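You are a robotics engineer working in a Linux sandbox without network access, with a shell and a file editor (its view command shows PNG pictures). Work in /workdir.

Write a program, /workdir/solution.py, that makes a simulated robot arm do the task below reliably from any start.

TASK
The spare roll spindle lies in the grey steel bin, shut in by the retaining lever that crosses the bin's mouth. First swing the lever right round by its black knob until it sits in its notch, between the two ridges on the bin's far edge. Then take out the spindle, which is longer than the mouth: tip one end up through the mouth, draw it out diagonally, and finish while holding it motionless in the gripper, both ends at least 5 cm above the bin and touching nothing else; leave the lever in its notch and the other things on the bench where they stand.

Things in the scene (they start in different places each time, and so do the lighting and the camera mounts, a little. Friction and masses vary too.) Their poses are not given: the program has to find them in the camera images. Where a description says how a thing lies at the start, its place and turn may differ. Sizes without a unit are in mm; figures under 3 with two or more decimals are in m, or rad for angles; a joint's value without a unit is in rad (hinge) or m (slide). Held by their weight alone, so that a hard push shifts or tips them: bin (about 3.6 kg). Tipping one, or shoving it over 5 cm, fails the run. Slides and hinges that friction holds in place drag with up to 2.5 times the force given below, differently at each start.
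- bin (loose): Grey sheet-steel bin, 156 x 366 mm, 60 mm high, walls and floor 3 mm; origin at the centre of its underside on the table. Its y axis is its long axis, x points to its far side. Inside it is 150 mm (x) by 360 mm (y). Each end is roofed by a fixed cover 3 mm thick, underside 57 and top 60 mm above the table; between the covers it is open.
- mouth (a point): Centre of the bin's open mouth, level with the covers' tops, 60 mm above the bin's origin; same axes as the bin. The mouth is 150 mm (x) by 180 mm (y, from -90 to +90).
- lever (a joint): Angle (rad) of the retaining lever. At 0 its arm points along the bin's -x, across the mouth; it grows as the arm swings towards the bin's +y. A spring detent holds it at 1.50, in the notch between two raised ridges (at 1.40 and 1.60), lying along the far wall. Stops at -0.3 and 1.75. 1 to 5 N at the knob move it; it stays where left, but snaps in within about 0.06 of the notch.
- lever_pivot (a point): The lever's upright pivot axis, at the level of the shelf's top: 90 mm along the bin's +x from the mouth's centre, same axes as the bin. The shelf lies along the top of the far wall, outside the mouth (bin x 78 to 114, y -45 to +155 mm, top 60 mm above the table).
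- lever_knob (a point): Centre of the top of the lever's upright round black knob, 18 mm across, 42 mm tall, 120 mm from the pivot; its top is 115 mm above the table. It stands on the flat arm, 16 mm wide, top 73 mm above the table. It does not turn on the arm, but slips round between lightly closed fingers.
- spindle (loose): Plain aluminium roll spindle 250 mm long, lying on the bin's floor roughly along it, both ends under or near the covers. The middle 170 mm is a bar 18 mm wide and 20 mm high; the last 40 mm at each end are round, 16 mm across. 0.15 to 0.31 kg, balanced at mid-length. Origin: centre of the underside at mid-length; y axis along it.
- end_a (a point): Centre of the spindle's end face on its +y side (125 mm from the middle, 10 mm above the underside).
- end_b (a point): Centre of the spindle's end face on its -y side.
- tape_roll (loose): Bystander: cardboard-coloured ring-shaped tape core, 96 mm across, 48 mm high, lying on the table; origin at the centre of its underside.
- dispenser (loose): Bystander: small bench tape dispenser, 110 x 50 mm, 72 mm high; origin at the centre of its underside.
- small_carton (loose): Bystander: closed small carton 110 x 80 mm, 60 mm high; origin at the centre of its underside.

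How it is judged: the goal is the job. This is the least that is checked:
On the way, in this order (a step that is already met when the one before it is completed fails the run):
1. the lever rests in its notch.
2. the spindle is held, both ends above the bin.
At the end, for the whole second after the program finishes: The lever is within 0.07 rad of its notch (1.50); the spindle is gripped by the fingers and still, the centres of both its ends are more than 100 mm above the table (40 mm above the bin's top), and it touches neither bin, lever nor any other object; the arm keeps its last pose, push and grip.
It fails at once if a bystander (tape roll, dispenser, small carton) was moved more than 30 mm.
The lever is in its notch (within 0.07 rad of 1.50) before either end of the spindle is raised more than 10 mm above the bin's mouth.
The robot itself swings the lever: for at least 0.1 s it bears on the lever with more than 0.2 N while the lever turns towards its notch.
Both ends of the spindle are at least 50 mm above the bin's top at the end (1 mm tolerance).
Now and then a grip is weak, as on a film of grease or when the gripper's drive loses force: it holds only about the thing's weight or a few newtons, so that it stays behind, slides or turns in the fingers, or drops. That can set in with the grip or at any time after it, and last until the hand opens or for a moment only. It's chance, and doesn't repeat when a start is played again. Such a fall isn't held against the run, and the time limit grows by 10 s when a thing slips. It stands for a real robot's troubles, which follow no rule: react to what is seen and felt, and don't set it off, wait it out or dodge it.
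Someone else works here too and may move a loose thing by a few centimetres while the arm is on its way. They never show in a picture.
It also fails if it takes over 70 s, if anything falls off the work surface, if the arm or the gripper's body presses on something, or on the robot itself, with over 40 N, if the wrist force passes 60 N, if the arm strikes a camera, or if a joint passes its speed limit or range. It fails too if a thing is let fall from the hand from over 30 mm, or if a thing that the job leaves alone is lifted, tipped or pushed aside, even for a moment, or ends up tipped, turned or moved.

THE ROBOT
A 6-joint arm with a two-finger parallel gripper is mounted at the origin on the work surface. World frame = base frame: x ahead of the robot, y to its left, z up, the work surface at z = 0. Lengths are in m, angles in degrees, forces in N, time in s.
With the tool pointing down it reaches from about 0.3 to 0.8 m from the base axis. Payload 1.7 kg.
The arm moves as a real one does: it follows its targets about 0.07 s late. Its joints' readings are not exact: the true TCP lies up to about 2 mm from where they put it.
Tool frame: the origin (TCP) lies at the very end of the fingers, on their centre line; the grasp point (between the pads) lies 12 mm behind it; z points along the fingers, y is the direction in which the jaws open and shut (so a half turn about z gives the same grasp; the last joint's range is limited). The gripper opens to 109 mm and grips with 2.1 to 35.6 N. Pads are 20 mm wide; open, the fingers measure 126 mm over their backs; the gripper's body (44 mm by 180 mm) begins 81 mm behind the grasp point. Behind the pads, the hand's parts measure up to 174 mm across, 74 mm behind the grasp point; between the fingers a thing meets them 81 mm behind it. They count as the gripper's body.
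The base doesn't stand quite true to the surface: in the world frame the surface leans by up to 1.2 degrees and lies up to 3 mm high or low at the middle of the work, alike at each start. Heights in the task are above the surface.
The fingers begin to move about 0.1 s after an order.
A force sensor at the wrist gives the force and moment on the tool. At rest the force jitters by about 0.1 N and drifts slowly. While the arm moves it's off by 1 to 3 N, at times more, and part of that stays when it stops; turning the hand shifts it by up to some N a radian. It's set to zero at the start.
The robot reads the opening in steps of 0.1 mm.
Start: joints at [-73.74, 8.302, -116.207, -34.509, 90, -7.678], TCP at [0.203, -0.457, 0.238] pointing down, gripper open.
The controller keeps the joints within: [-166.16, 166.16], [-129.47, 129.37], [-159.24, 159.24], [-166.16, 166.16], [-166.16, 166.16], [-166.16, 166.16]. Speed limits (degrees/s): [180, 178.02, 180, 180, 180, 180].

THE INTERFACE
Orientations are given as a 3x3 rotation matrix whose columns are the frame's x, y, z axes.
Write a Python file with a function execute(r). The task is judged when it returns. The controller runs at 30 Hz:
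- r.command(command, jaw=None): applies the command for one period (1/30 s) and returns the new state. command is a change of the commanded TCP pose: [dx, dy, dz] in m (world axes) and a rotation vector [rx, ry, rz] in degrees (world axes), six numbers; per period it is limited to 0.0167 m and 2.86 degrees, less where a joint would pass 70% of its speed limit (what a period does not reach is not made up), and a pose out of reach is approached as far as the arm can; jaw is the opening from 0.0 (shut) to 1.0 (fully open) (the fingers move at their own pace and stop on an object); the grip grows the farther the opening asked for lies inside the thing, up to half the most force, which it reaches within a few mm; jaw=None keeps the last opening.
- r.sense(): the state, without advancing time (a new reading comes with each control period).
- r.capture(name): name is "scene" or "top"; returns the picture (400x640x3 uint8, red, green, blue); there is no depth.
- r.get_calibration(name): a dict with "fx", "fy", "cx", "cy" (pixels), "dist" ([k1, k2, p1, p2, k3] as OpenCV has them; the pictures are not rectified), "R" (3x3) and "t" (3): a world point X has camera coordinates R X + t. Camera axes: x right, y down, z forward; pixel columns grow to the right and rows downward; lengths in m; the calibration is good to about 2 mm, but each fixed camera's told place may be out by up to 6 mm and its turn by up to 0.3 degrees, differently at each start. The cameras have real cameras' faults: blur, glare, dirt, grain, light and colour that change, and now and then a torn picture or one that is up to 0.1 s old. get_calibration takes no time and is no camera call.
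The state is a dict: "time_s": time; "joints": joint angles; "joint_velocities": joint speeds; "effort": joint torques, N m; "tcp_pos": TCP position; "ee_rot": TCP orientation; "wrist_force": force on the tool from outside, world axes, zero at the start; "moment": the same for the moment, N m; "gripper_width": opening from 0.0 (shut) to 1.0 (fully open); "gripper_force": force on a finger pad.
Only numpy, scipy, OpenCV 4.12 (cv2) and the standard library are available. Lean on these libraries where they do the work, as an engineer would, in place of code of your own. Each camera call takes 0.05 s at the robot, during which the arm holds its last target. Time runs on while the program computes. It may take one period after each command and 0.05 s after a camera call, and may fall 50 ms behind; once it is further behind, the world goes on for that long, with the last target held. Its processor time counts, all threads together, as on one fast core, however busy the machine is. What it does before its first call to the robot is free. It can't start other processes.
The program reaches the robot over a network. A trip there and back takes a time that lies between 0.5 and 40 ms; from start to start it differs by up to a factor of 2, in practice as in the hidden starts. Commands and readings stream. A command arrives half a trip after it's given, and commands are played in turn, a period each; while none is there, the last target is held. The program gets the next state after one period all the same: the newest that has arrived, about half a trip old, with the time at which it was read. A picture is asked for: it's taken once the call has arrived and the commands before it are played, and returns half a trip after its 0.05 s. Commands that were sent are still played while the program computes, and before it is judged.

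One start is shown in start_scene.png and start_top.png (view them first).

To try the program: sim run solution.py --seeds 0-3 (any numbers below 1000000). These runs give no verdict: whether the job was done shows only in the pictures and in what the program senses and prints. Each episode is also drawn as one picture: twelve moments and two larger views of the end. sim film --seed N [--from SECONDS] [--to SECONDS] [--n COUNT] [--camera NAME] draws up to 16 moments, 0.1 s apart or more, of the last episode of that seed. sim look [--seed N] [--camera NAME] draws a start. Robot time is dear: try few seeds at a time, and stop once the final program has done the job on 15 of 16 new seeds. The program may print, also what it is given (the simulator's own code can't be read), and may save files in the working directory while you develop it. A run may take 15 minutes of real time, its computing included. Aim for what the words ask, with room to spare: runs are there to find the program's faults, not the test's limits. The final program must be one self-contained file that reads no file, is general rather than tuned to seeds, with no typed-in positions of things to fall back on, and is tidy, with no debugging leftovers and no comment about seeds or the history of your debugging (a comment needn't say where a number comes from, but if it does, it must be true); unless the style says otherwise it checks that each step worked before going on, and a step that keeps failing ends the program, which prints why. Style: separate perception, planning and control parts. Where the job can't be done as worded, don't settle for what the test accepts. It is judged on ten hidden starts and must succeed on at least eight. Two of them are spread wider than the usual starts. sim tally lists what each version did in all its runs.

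```bash
cd /workdir; ls -la; sim --help; nproc; python3 -c "import cv2,scipy;print(cv2.__version__,scipy.__version__)"
```

View /workdir/start_scene.png

View /workdir/start_top.png

```text
total 716
drwxr-xr-x  3 agent agent   4096 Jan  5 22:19 .
drwxr-xr-x 23 root  root    4096 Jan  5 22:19 ..
drwxr-xr-x  2 agent agent   4096 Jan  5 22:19 pics
-rw-r--r--  1 agent agent 390414 Jan  1  1970 start_scene.png
-rw-r--r--  1 agent agent 324601 Jan  1  1970 start_top.png
usage: sim [-h] {run,look,film,tally} ...

positional arguments:
  {run,look,film,tally}

options:
  -h, --help            show this help message and exit
4
4.12.0 1.16.1
```

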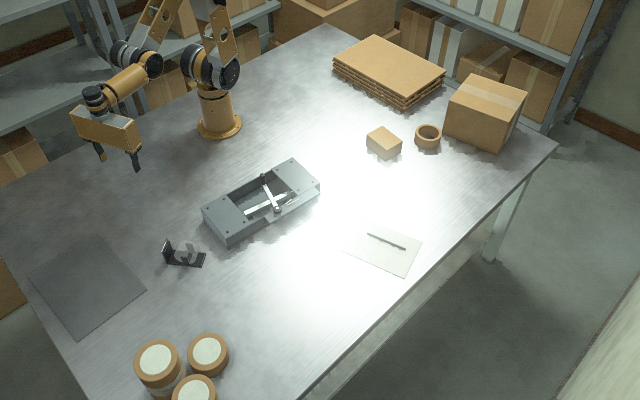

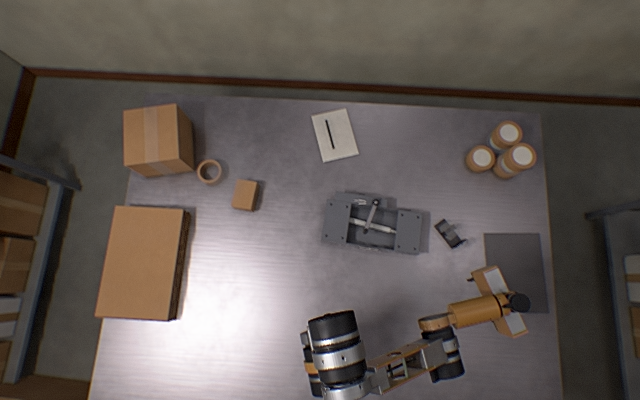

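```bash
cd /workdir; for c in run look film tally; do sim $c --help; done; ls pics; python3 -c "
import cv2
a=cv2.imread('start_top.png')[170:275,305:445];b=cv2.imread('start_scene.png')[150:255,190:330]
import numpy as np
cv2.imwrite('z.png',np.hstack([cv2.resize(x,None,fx=6,fy=6,interpolation=cv2.INTER_CUBIC) for x in (a,b)]))"
```

View /workdir/z.png

```text
usage: sim run [-h] [--seeds SEEDS] [--film] program

positional arguments:
  program

options:
  -h, --help     show this help message and exit
  --seeds SEEDS
  --film
usage: sim look [-h] [--seed SEED] [--camera CAMERA]

options:
  -h, --help       show this help message and exit
  --seed SEED
  --camera CAMERA
usage: sim film [-h] [--seed SEED] [--from START] [--to STOP] [--n N]
                [--camera CAMERA]

options:
  -h, --help       show this help message and exit
  --seed SEED
  --from START
  --to STOP
  --n N
  --camera CAMERA
usage: sim tally [-h] [program]

positional arguments:
  program

options:
  -h, --help  show this help message and exit
```

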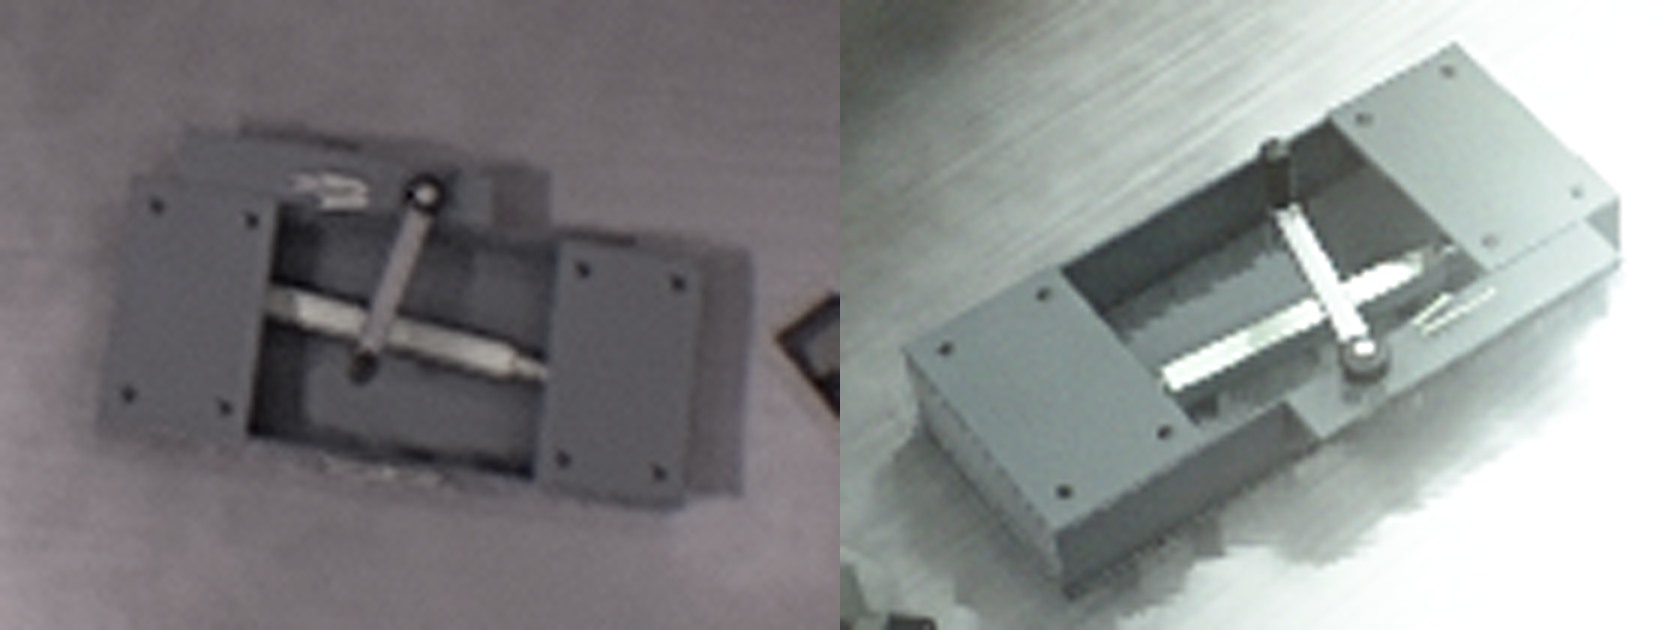

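```bash
cd /workdir; mkdir -p data; cat > grab.py <<'E'
import numpy as np, pickle, os
def execute(r):
    d={'s':r.sense()}
    for c in ('top','scene'):
        d[c]=[r.capture(c) for _ in range(4)]; d['cal_'+c]=r.get_calibration(c)
    key='%.5f'%d['cal_top']['t'][0]
    pickle.dump(d,open('data/s_%s.pkl'%key,'wb'))
    print(key)
E
time sim run grab.py --seeds 0-11; ls data pics; python3 -c "
import pickle,glob,numpy as np
for f in sorted(glob.glob('data/*'))[:3]:
  d=pickle.load(open(f,'rb'));print(d['s'])
  for c in ('top','scene'):
    k=d['cal_'+c];print(k,-np.array(k['R']).T@k['t'])
"
```

```text
seed 0: ran (1.74 s)
  peaks (forces smoothed over 0.04 s; joint_speed as a share of its limit): {'wrist_N': 0.01, 'joint_speed': 0.0}
  printed:
    0.02064
seed 1: ran (1.75 s)
  peaks (forces smoothed over 0.04 s; joint_speed as a share of its limit): {'wrist_N': 0.01, 'joint_speed': 0.0}
  printed:
    0.04467
seed 2: ran (1.77 s)
  peaks (forces smoothed over 0.04 s; joint_speed as a share of its limit): {'wrist_N': 0.01, 'joint_speed': 0.0}
  printed:
    0.05331
seed 3: ran (1.77 s)
  peaks (forces smoothed over 0.04 s; joint_speed as a share of its limit): {'wrist_N': 0.01, 'joint_speed': 0.0}
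  printed:
    -0.00637
seed 4: ran (1.75 s)
  peaks (forces smoothed over 0.04 s; joint_speed as a share of its limit): {'wrist_N': 0.01, 'joint_speed': 0.0}
  printed:
    -0.01061
seed 5: ran (1.77 s)
  peaks (forces smoothed over 0.04 s; joint_speed as a share of its limit): {'wrist_N': 0.01, 'joint_speed': 0.0}
  printed:
    0.05808
seed 6: ran (1.78 s)
  peaks (forces smoothed over 0.04 s; joint_speed as a share of its limit): {'wrist_N': 0.01, 'joint_speed': 0.0}
  printed:
    -0.00542
seed 7: ran (1.74 s)
  peaks (forces smoothed over 0.04 s; joint_speed as a share of its limit): {'wrist_N': 0.01, 'joint_speed': 0.0}
  printed:
    -0.01535
seed 8: ran (1.76 s)
  peaks (forces smoothed over 0.04 s; joint_speed as a share of its limit): {'wrist_N': 0.01, 'joint_speed': 0.0}
  printed:
    0.04190
seed 9: ran (1.77 s)
  peaks (forces smoothed over 0.04 s; joint_speed as a share of its limit): {'wrist_N': 0.01, 'joint_speed': 0.0}
  printed:
    0.03908
seed 10: ran (1.77 s)
  peaks (forces smoothed over 0.04 s; joint_speed as a share of its limit): {'wrist_N': 0.01, 'joint_speed': 0.0}
  printed:
    -0.00687
seed 11: ran (1.76 s)
  peaks (forces smoothed over 0.04 s; joint_speed as a share of its limit): {'wrist_N': 0.01, 'joint_speed': 0.0}
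  printed:
    0.00673
12 run
data:
s_-0.00542.pkl
s_-0.00637.pkl
s_-0.00687.pkl
s_-0.01061.pkl
s_-0.01535.pkl
s_0.00673.pkl
s_0.02064.pkl
s_0.03908.pkl
s_0.04190.pkl
s_0.04467.pkl
s_0.05331.pkl
s_0.05808.pkl

pics:
{'time_s': 0.0, 'joints': array([ -73.74108436,    8.34190865, -116.25951169,  -34.48827238,
         89.99830288,   -7.67657272]), 'joint_velocities': array([-0.06027743,  0.11365986,  0.03181372, -0.09239306, -0.03778796,
        0.03495833]), 'effort': array([ 3.46367410e-01, -1.74015940e+01,  1.29925121e+01, -3.16240758e+00,
        4.52871300e-02,  1.37402991e-02]), 'tcp_pos': array([ 0.20274756, -0.45655514,  0.23766718]), 'ee_rot': array([[ 4.05707244e-01, -9.14002896e-01, -5.81337963e-04],
       [-9.14000977e-01, -4.05707593e-01,  1.88753043e-03],
       [-1.96106150e-03, -2.34441302e-04, -9.99998050e-01]]), 'wrist_force': array([0., 0., 0.]), 'moment': array([ 0.00143608, -0.00777003,  0.00535772]), 'gripper_force': 0.0, 'gripper_width': 0.9995587424158852}
{'fx': 359.50000000000006, 'fy': 359.11111111111114, 'cx': 327.5388888888889, 'cy': 200.0, 'dist': array([-5.457e-02,  6.415e-02,  2.800e-04, -1.000e-05, -2.073e-02]), 'R': array([[ 0.02246559, -0.99969636,  0.0101233 ],
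       [-0.98057452, -0.0240072 , -0.19467218],
       [ 0.1948561 , -0.00555323, -0.98081612]]), 't': array([-0.00542469,  0.53871545,  1.33316092])} [0.26859798 0.01491335 1.41251354]
{'fx': 489.59, 'fy': 489.59, 'cx': 316.41, 'cy': 177.19, 'dist': array([0., 0., 0., 0., 0.]), 'R': array([[ 0.67277281,  0.73974049, -0.0126787 ],
       [ 0.53174295, -0.49537827, -0.68691324],
       [-0.51441829,  0.45539475, -0.72662882]]), 't': array([-0.36978472, -0.19650633,  1.93649201])} [ 1.34943887 -0.70566852  1.26743972]
{'time_s': 0.0, 'joints': array([ -73.73969185,    8.3428935 , -116.25991091,  -34.48786486,
         90.0009305 ,   -7.67767136]), 'joint_velocities': array([-0.05292239,  0.06902833,  0.03621703,  0.04120618, -0.0226678 ,
       -0.06512475]), 'effort': array([ 3.35580655e-01, -1.74199864e+01,  1.29876306e+01, -3.16890473e+00,
        3.04038468e-02, -4.37698619e-03]), 'tcp_pos': array([ 0.20276717, -0.45654265,  0.23765414]), 'ee_rot': array([[ 4.05746970e-01, -9.13985283e-01, -5.46112981e-04],
       [-9.13983289e-01, -4.05747238e-01,  1.93037549e-03],
       [-1.98591863e-03, -2.84105868e-04, -9.99997988e-01]]), 'wrist_force': array([0., 0., 0.]), 'moment': array([-0.00777054,  0.00121708,  0.00592368]), 'gripper_force': 0.0, 'gripper_width': 0.9995587424158852}
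{'fx': 359.50000000000006, 'fy': 359.11111111111114, 'cx': 327.5388888888889, 'cy': 200.0, 'dist': array([-5.457e-02,  6.415e-02,  2.800e-04, -1.000e-05, -2.073e-02]), 'R': array([[ 0.07930089, -0.99679338,  0.01069278],
       [-0.97950048, -0.07990875, -0.18491459],
       [ 0.18517609,  0.00419031, -0.98269642]]), 't': array([-0.00637292,  0.51685935,  1.35321803])} [0.25618574 0.02927869 1.4254455 ]
{'fx': 489.59, 'fy': 489.59, 'cx': 316.41, 'cy': 177.19, 'dist': array([0., 0., 0., 0., 0.]), 'R': array([[ 0.66592375,  0.74574488, -0.02025168],
       [ 0.53593411, -0.49710153, -0.68239629],
       [-0.51896068,  0.44357033, -0.73070184]]), 't': array([-0.35536889, -0.22379297,  1.94545037])} [ 1.36619912 -0.70917736  1.26163184]
{'time_s': 0.0, 'joints': array([ -73.74006144,    8.34402038, -116.25949017,  -34.48717767,
         90.00012218,   -7.67845862]), 'joint_velocities': array([ 0.0462206 ,  0.043965  ,  0.09915437, -0.06920489,  0.03240139,
        0.0024113 ]), 'effort': array([ 3.36594442e-01, -1.74109728e+01,  1.29646273e+01, -3.16367581e+00,
        5.53533142e-02,  1.26052596e-03]), 'tcp_pos': array([ 0.20276105, -0.45654438,  0.23764521]), 'ee_rot': array([[ 4.05753618e-01, -9.13982320e-01, -5.66453147e-04],
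       [-9.13980281e-01, -4.05753921e-01,  1.94977451e-03],
       [-2.01190001e-03, -2.73401054e-04, -9.99997939e-01]]), 'wrist_force': array([0., 0., 0.]), 'moment': array([-0.0081738 ,  0.00526268,  0.00449011]), 'gripper_force': 0.0, 'gripper_width': 0.9995587424158852}
{'fx': 359.50000000000006, 'fy': 359.11111111111114, 'cx': 327.5388888888889, 'cy': 200.0, 'dist': array([-5.457e-02,  6.415e-02,  2.800e-04, -1.000e-05, -2.073e-02]), 'R': array([[ 0.02410592, -0.99961335,  0.01385821],
       [-0.9843485 , -0.02615397, -0.17428136],
       [ 0.17457642, -0.00944009, -0.98459837]]), 't': array([-0.00686958,  0.51401614,  1.36058758])} [0.26861011 0.01942071 1.42931096]
{'fx': 489.59, 'fy': 489.59, 'cx': 316.41, 'cy': 177.19, 'dist': array([0., 0., 0., 0., 0.]), 'R': array([[ 0.67965663,  0.73343092, -0.01208109],
       [ 0.53380553, -0.50582955, -0.67763421],
       [-0.50310885,  0.45410963, -0.73529989]]), 't': array([-0.39311617, -0.21949721,  1.92088983])} [ 1.35076952 -0.6949992   1.25894198]

real	0m18.769s
user	0m0.023s
sys	0m0.011s
```

```bash
cd /workdir; i=0; for k in 0.02064 0.04467 0.05331 -0.00637 -0.01061 0.05808 -0.00542 -0.01535 0.04190 0.03908 -0.00687 0.00673; do mv data/s_$k.pkl data/s$i.pkl; i=$((i+1)); done
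cat > util.py <<'E'
import pickle,numpy as np,cv2
def load(i): return pickle.load(open('data/s%d.pkl'%i,'rb'))
def proj(k,P):
    X=P@np.array(k['R']).T+k['t'];x=X[...,0]/X[...,2];y=X[...,1]/X[...,2]
    k1,k2,p1,p2,k3=k['dist'];r=x*x+y*y;f=1+r*(k1+r*(k2+r*k3))
    return np.stack([k['fx']*(x*f+2*p1*x*y+p2*(r+2*x*x))+k['cx'],k['fy']*(y*f+p1*(r+2*y*y)+2*p2*x*y)+k['cy']],-1)
def ortho(im,k,z=0.06,x0=.25,x1=.8,y0=-.35,y1=.35,s=.0015):
    xs=np.arange(x1,x0,-s);ys=np.arange(y1,y0,-s)
    X,Y=np.meshgrid(xs,ys,indexing='ij');uv=proj(k,np.stack([X,Y,X*0+z],-1)).astype('f4')
    return cv2.remap(im,uv[...,0],uv[...,1],cv2.INTER_CUBIC)
E
python3 -c "
from util import *
for c in ('top','scene'):
  L=[ortho(np.median(load(i)[c],0).astype('u1'),load(i)['cal_'+c]) for i in range(12)]
  cv2.imwrite('o_%s.png'%c,np.vstack([np.hstack(L[j:j+4]) for j in (0,4,8)]))
"
```

View /workdir/o_top.png

View /workdir/o_scene.png

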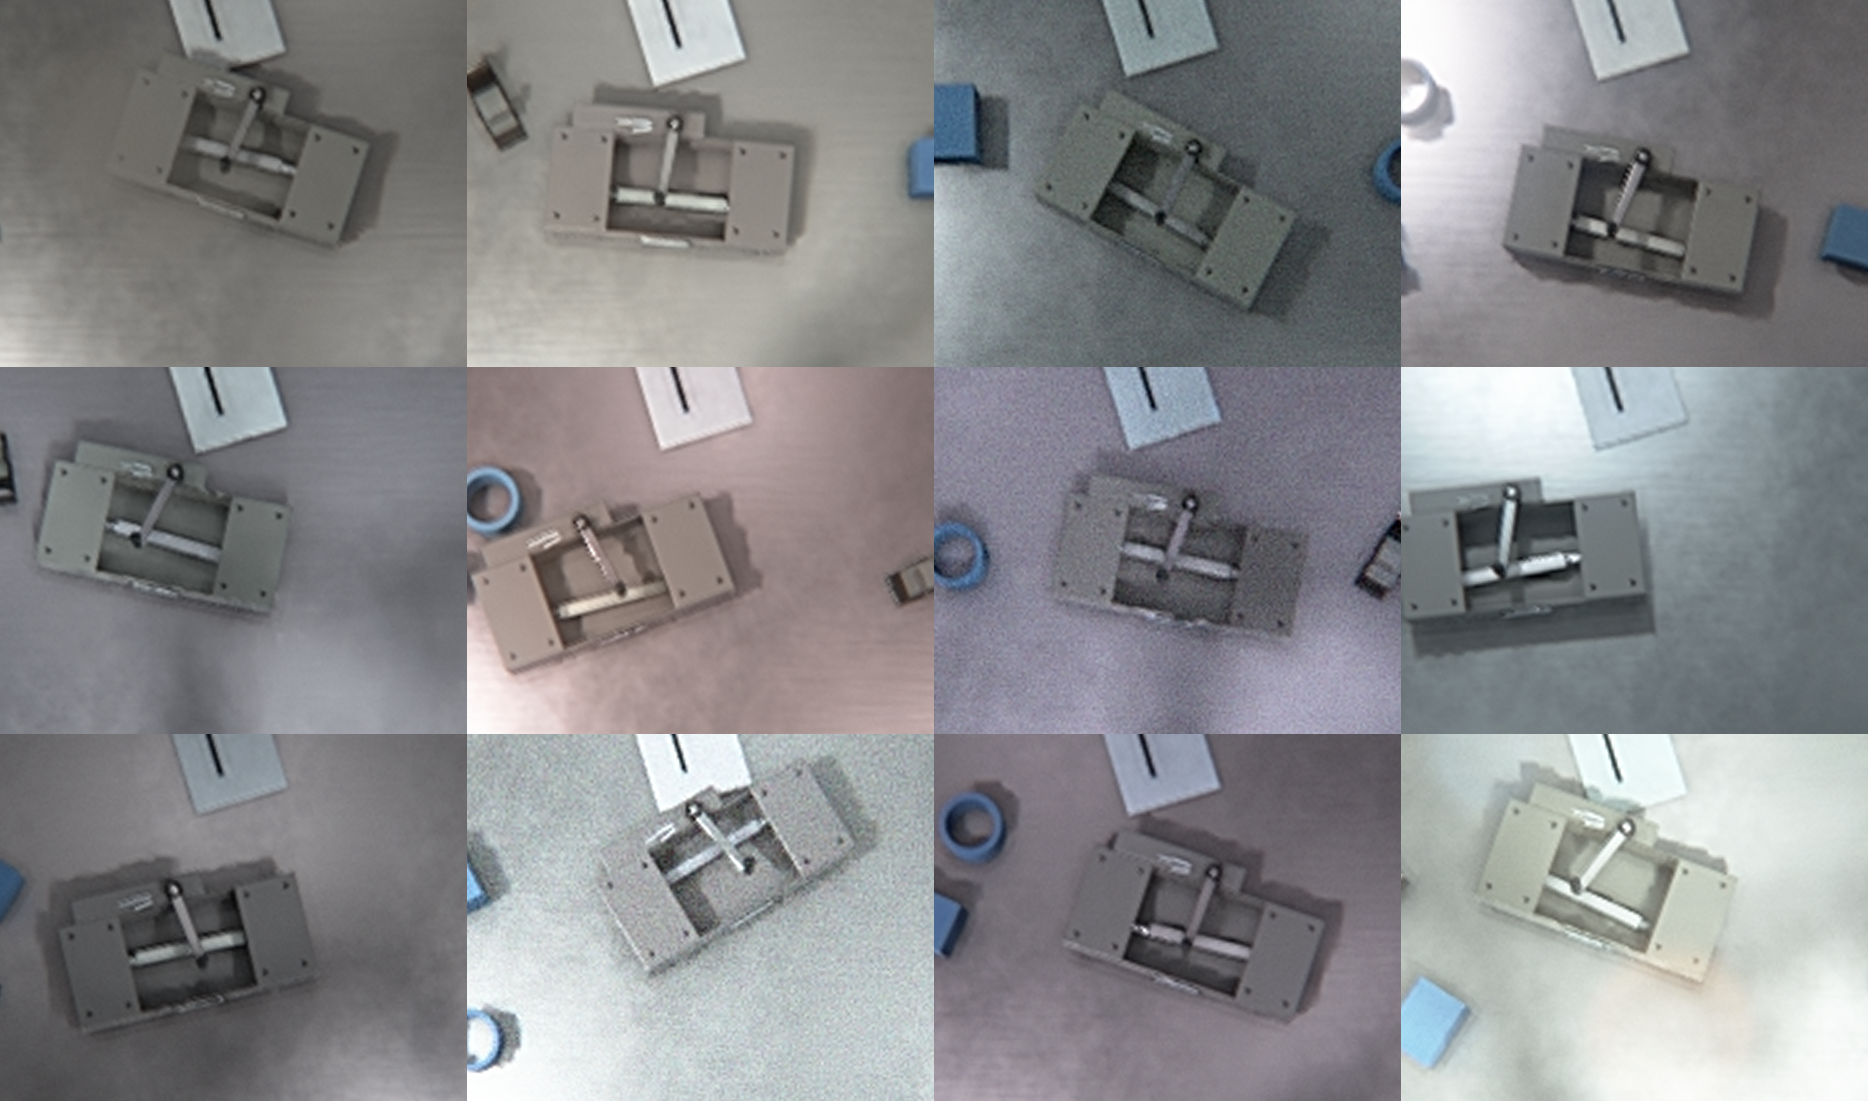

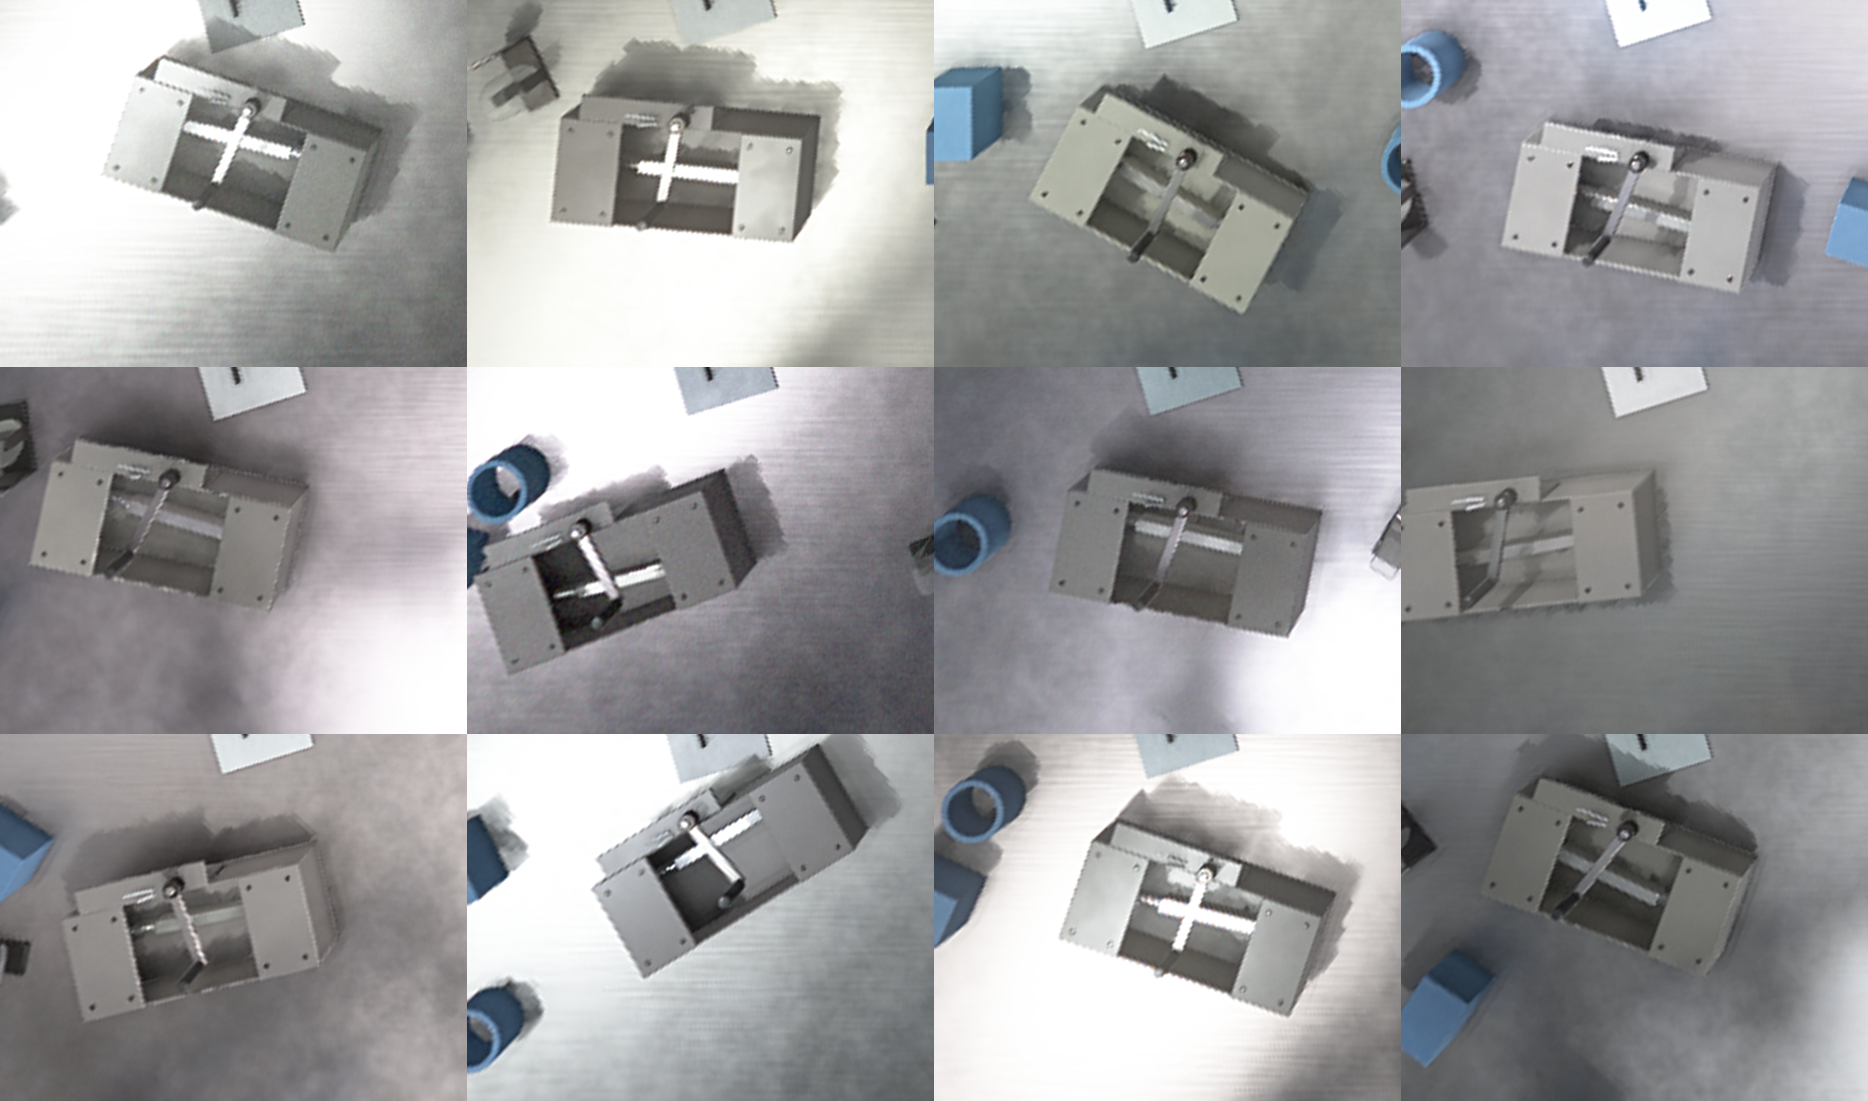

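```bash
cd /workdir; cat > p1.py <<'E'
from util import *
import time
def gray(ims):
    g=np.median([cv2.cvtColor(i,cv2.COLOR_RGB2GRAY) for i in ims],0).astype('f4'); return np.log(g+12)
def view(g,k,pose,z,hx,hy,s):
    u=np.arange(-round(hx/s),round(hx/s)+1)*s;v=np.arange(-round(hy/s),round(hy/s)+1)*s
    U,V=np.meshgrid(u,v,indexing='ij');c,n=np.cos(pose[2]),np.sin(pose[2])
    uv=proj(k,np.stack([pose[0]+c*U-n*V,pose[1]+n*U+c*V,U*0+z],-1)).astype('f4')
    return cv2.remap(g,uv[...,0],uv[...,1],cv2.INTER_CUBIC,borderMode=cv2.BORDER_REPLICATE)
SC=[(a*.058,b*y) for a in(-1,1) for b in(-1,1) for y in(.105,.165)]
EY=[(x,b*y) for x in(-.048,0,.048) for b in(-1,1) for y in(.09,.183)]
EX=[(-.078,y) for y in(-.156,-.112,.112,.156)]+[(.078,-.156),(.078,-.112)]+[(.114,y) for y in(-.02,.03,.08,.13)]
def score(v,s):
    b=cv2.GaussianBlur(v,(0,0),.002/s)
    blob=np.tanh((cv2.GaussianBlur(v,(0,0),.006/s)-b)/.08)
    n=int(.044/s)|1
    gx=np.tanh(abs(cv2.blur(np.gradient(b,axis=0),(n,1)))/s*.004/.1);gy=np.tanh(abs(cv2.blur(np.gradient(b,axis=1),(1,n)))/s*.004/.1)
    mx,my=round(.12/s),round(.19/s);H,W=v.shape;S=0
    for m,P,w in((blob,SC,2),(gx,EX,.6),(gy,EY,.6)):
        for x,y in P:
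            i,j=round(x/s),round(y/s);S=S+w*m[mx+i:H-mx+i,my+j:W-my+j]
    return S
def search(g,k,c,yaws,hx,hy,s):
    best=(-9,)
    for a in yaws:
        S=score(view(g,k,(c[0],c[1],a),.06,hx+.12,hy+.19,s),s);i,j=np.unravel_index(S.argmax(),S.shape)
        u,v=(i-S.shape[0]//2)*s,(j-S.shape[1]//2)*s
        if S[i,j]>best[0]:best=(S[i,j],np.array([c[0]+np.cos(a)*u-np.sin(a)*v,c[1]+np.sin(a)*u+np.cos(a)*v,a]))
    return best
if __name__=='__main__':
  out={};M={'top':[],'scene':[]}
  for i in range(12):
    d=load(i);r={}
    for c in M:
        g=gray(d[c]);k=d['cal_'+c];t=time.time()
        s0,p=search(g,k,(.55,0),np.radians(np.arange(-60,61,2.5)),.3,.35,.003)
        s,p=search(g,k,p,p[2]+np.radians(np.arange(-2,2.1,.25)),.01,.01,.001)
        r[c]=p;M[c].append(view(g,k,p,.06,.14,.22,.0005));print(i,c,round(s0,1),round(s,1),p.round(4),round(time.time()-t,2))
    print('   diff',((r['top']-r['scene'])*[1e3,1e3,57.3]).round(1));out[i]=r
  pickle.dump(out,open('poses.pkl','wb'))
  cv2.imwrite('z.png',np.hstack([cv2.normalize(np.mean(M[c],0),None,0,255,cv2.NORM_MINMAX)[::-1,::-1] for c in M]))
E
python3 p1.py
```

View /workdir/z.png

```text
0 top 20.6 23.1 [ 0.5688 -0.007  -0.3185] 0.61
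0 scene 17.6 25.5 [ 0.5551 -0.0006 -0.3229] 0.35
   diff [13.7 -6.4  0.3]
1 top 22.9 24.5 [ 0.521   0.0467 -0.0916] 0.35
1 scene 23.1 26.5 [ 0.5301  0.0359 -0.096 ] 0.35
   diff [-9.1 10.8  0.3]
2 top 25.2 26.8 [ 0.4955  0.0036 -0.4843] 0.36
2 scene 22.5 27.8 [ 0.4858  0.0109 -0.4887] 0.36
   diff [ 9.7 -7.3  0.3]
3 top 22.3 26.2 [ 0.4736  0.0043 -0.1876] 0.36
3 scene 20.5 27.7 [ 0.4739  0.0063 -0.192 ] 0.37
   diff [-0.3 -2.   0.3]
4 top 19.6 25.0 [ 0.5498  0.1056 -0.1963] 0.36
4 scene 18.1 26.7 [ 0.5471  0.1103 -0.2007] 0.36
   diff [ 2.7 -4.7  0.3]
5 top 25.7 26.5 [0.4792 0.1477 0.3534] 0.36
5 scene 19.6 25.7 [0.4765 0.1435 0.3665] 0.37
   diff [ 2.7  4.2 -0.8]
6 top 23.9 24.6 [ 0.5045 -0.0163 -0.1789] 0.35
6 scene 18.9 24.7 [ 0.5058 -0.0145 -0.1876] 0.35
   diff [-1.3 -1.8  0.5]
7 top 22.4 27.2 [0.5181 0.1733 0.1091] 0.36
7 scene 19.7 25.5 [0.5161 0.1807 0.1004] 0.38
   diff [ 2.  -7.4  0.5]
8 top 22.9 25.2 [0.4766 0.0677 0.2269] 0.37
8 scene 21.1 28.1 [0.4877 0.064  0.2313] 0.38
   diff [-11.1   3.7  -0.3]
9 top 21.2 25.9 [ 0.605  -0.0353  0.5411] 0.37
9 scene 18.6 26.5 [ 0.596  -0.0336  0.5454] 0.34
   diff [ 9.  -1.7 -0.3]
10 top 21.0 24.7 [ 0.5038 -0.04   -0.3229] 0.35
10 scene 18.9 22.7 [ 0.5102 -0.0334 -0.3316] 0.35
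   diff [-6.3 -6.6  0.5]
11 top 21.6 23.1 [ 0.5717  0.0421 -0.3447] 0.36
11 scene 21.8 25.0 [ 0.5741  0.037  -0.3534] 0.35
   diff [-2.4  5.1  0.5]
[ WARN:0@9.187] global loadsave.cpp:1063 imwrite_ Unsupported depth image for selected encoder is fallbacked to CV_8U.
```

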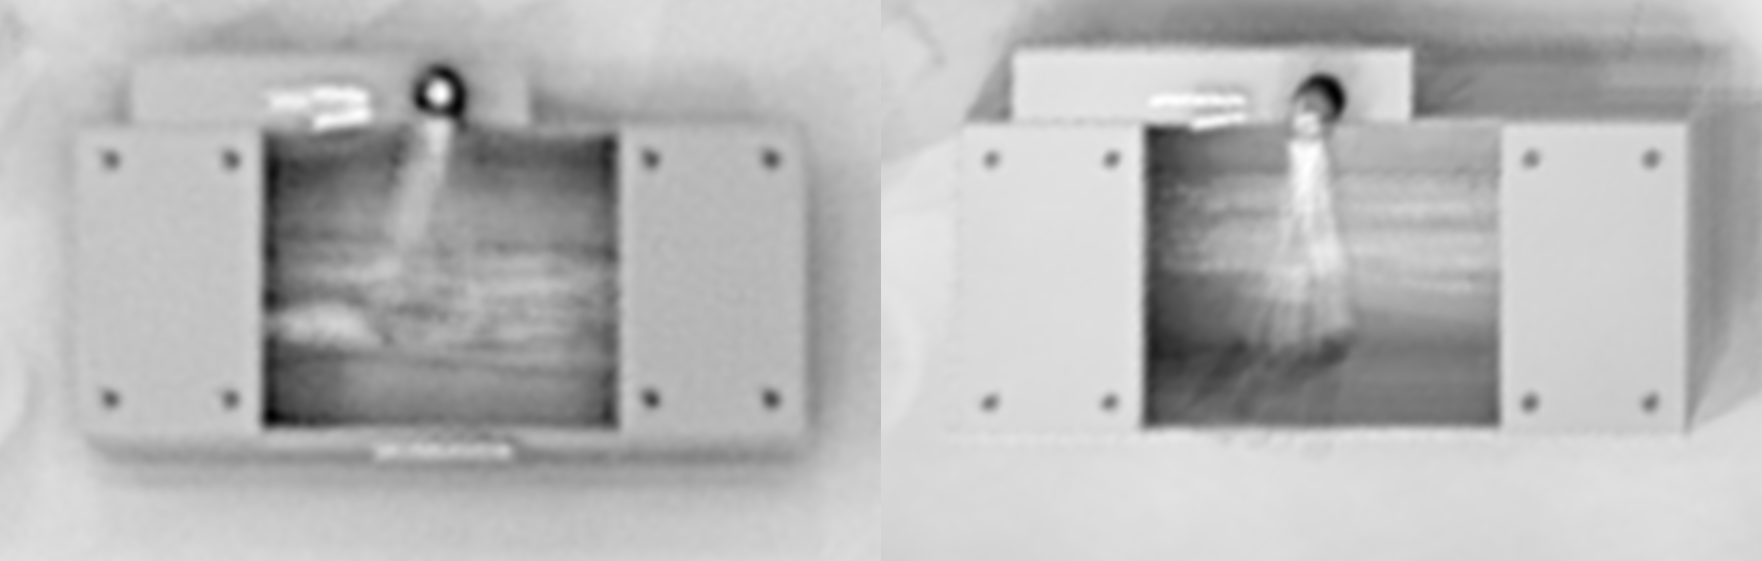

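```bash
cd /workdir; sed -i 's/a\*.058/a*.060/' p1.py; python3 p1.py | grep diff; python3 -c "
from p1 import *
P=pickle.load(open('poses.pkl','rb'));L=[]
for i in range(12):
  d=load(i)
  for c in ('top','scene'):
    v=view(gray(d[c]),d['cal_'+c],P[i][c],.023,.09,.125,.00055)
    L.append(cv2.normalize(v,None,0,255,cv2.NORM_MINMAX)[::-1,::-1].astype('u1'))
cv2.imwrite('z.png',np.vstack([np.hstack(L[j:j+4]) for j in range(0,24,4)]))
"
```

View /workdir/z.png

```text
   diff [14.6 -6.7  0. ]
   diff [-10.1  10.9   0. ]
   diff [ 8.8 -6.8  0.3]
   diff [ 0.7 -2.1  0.5]
   diff [ 2.2 -3.6  0.5]
   diff [ 3.7  4.5 -0.3]
   diff [-2.3 -1.6  1.5]
   diff [-0.1 -6.6  0.3]
   diff [-13.2   4.2  -0.3]
   diff [ 9.  -1.7  0. ]
   diff [-8.6 -6.9  0.3]
   diff [-2.   6.1  0.3]
[ WARN:0@9.456] global loadsave.cpp:1063 imwrite_ Unsupported depth image for selected encoder is fallbacked to CV_8U.
```

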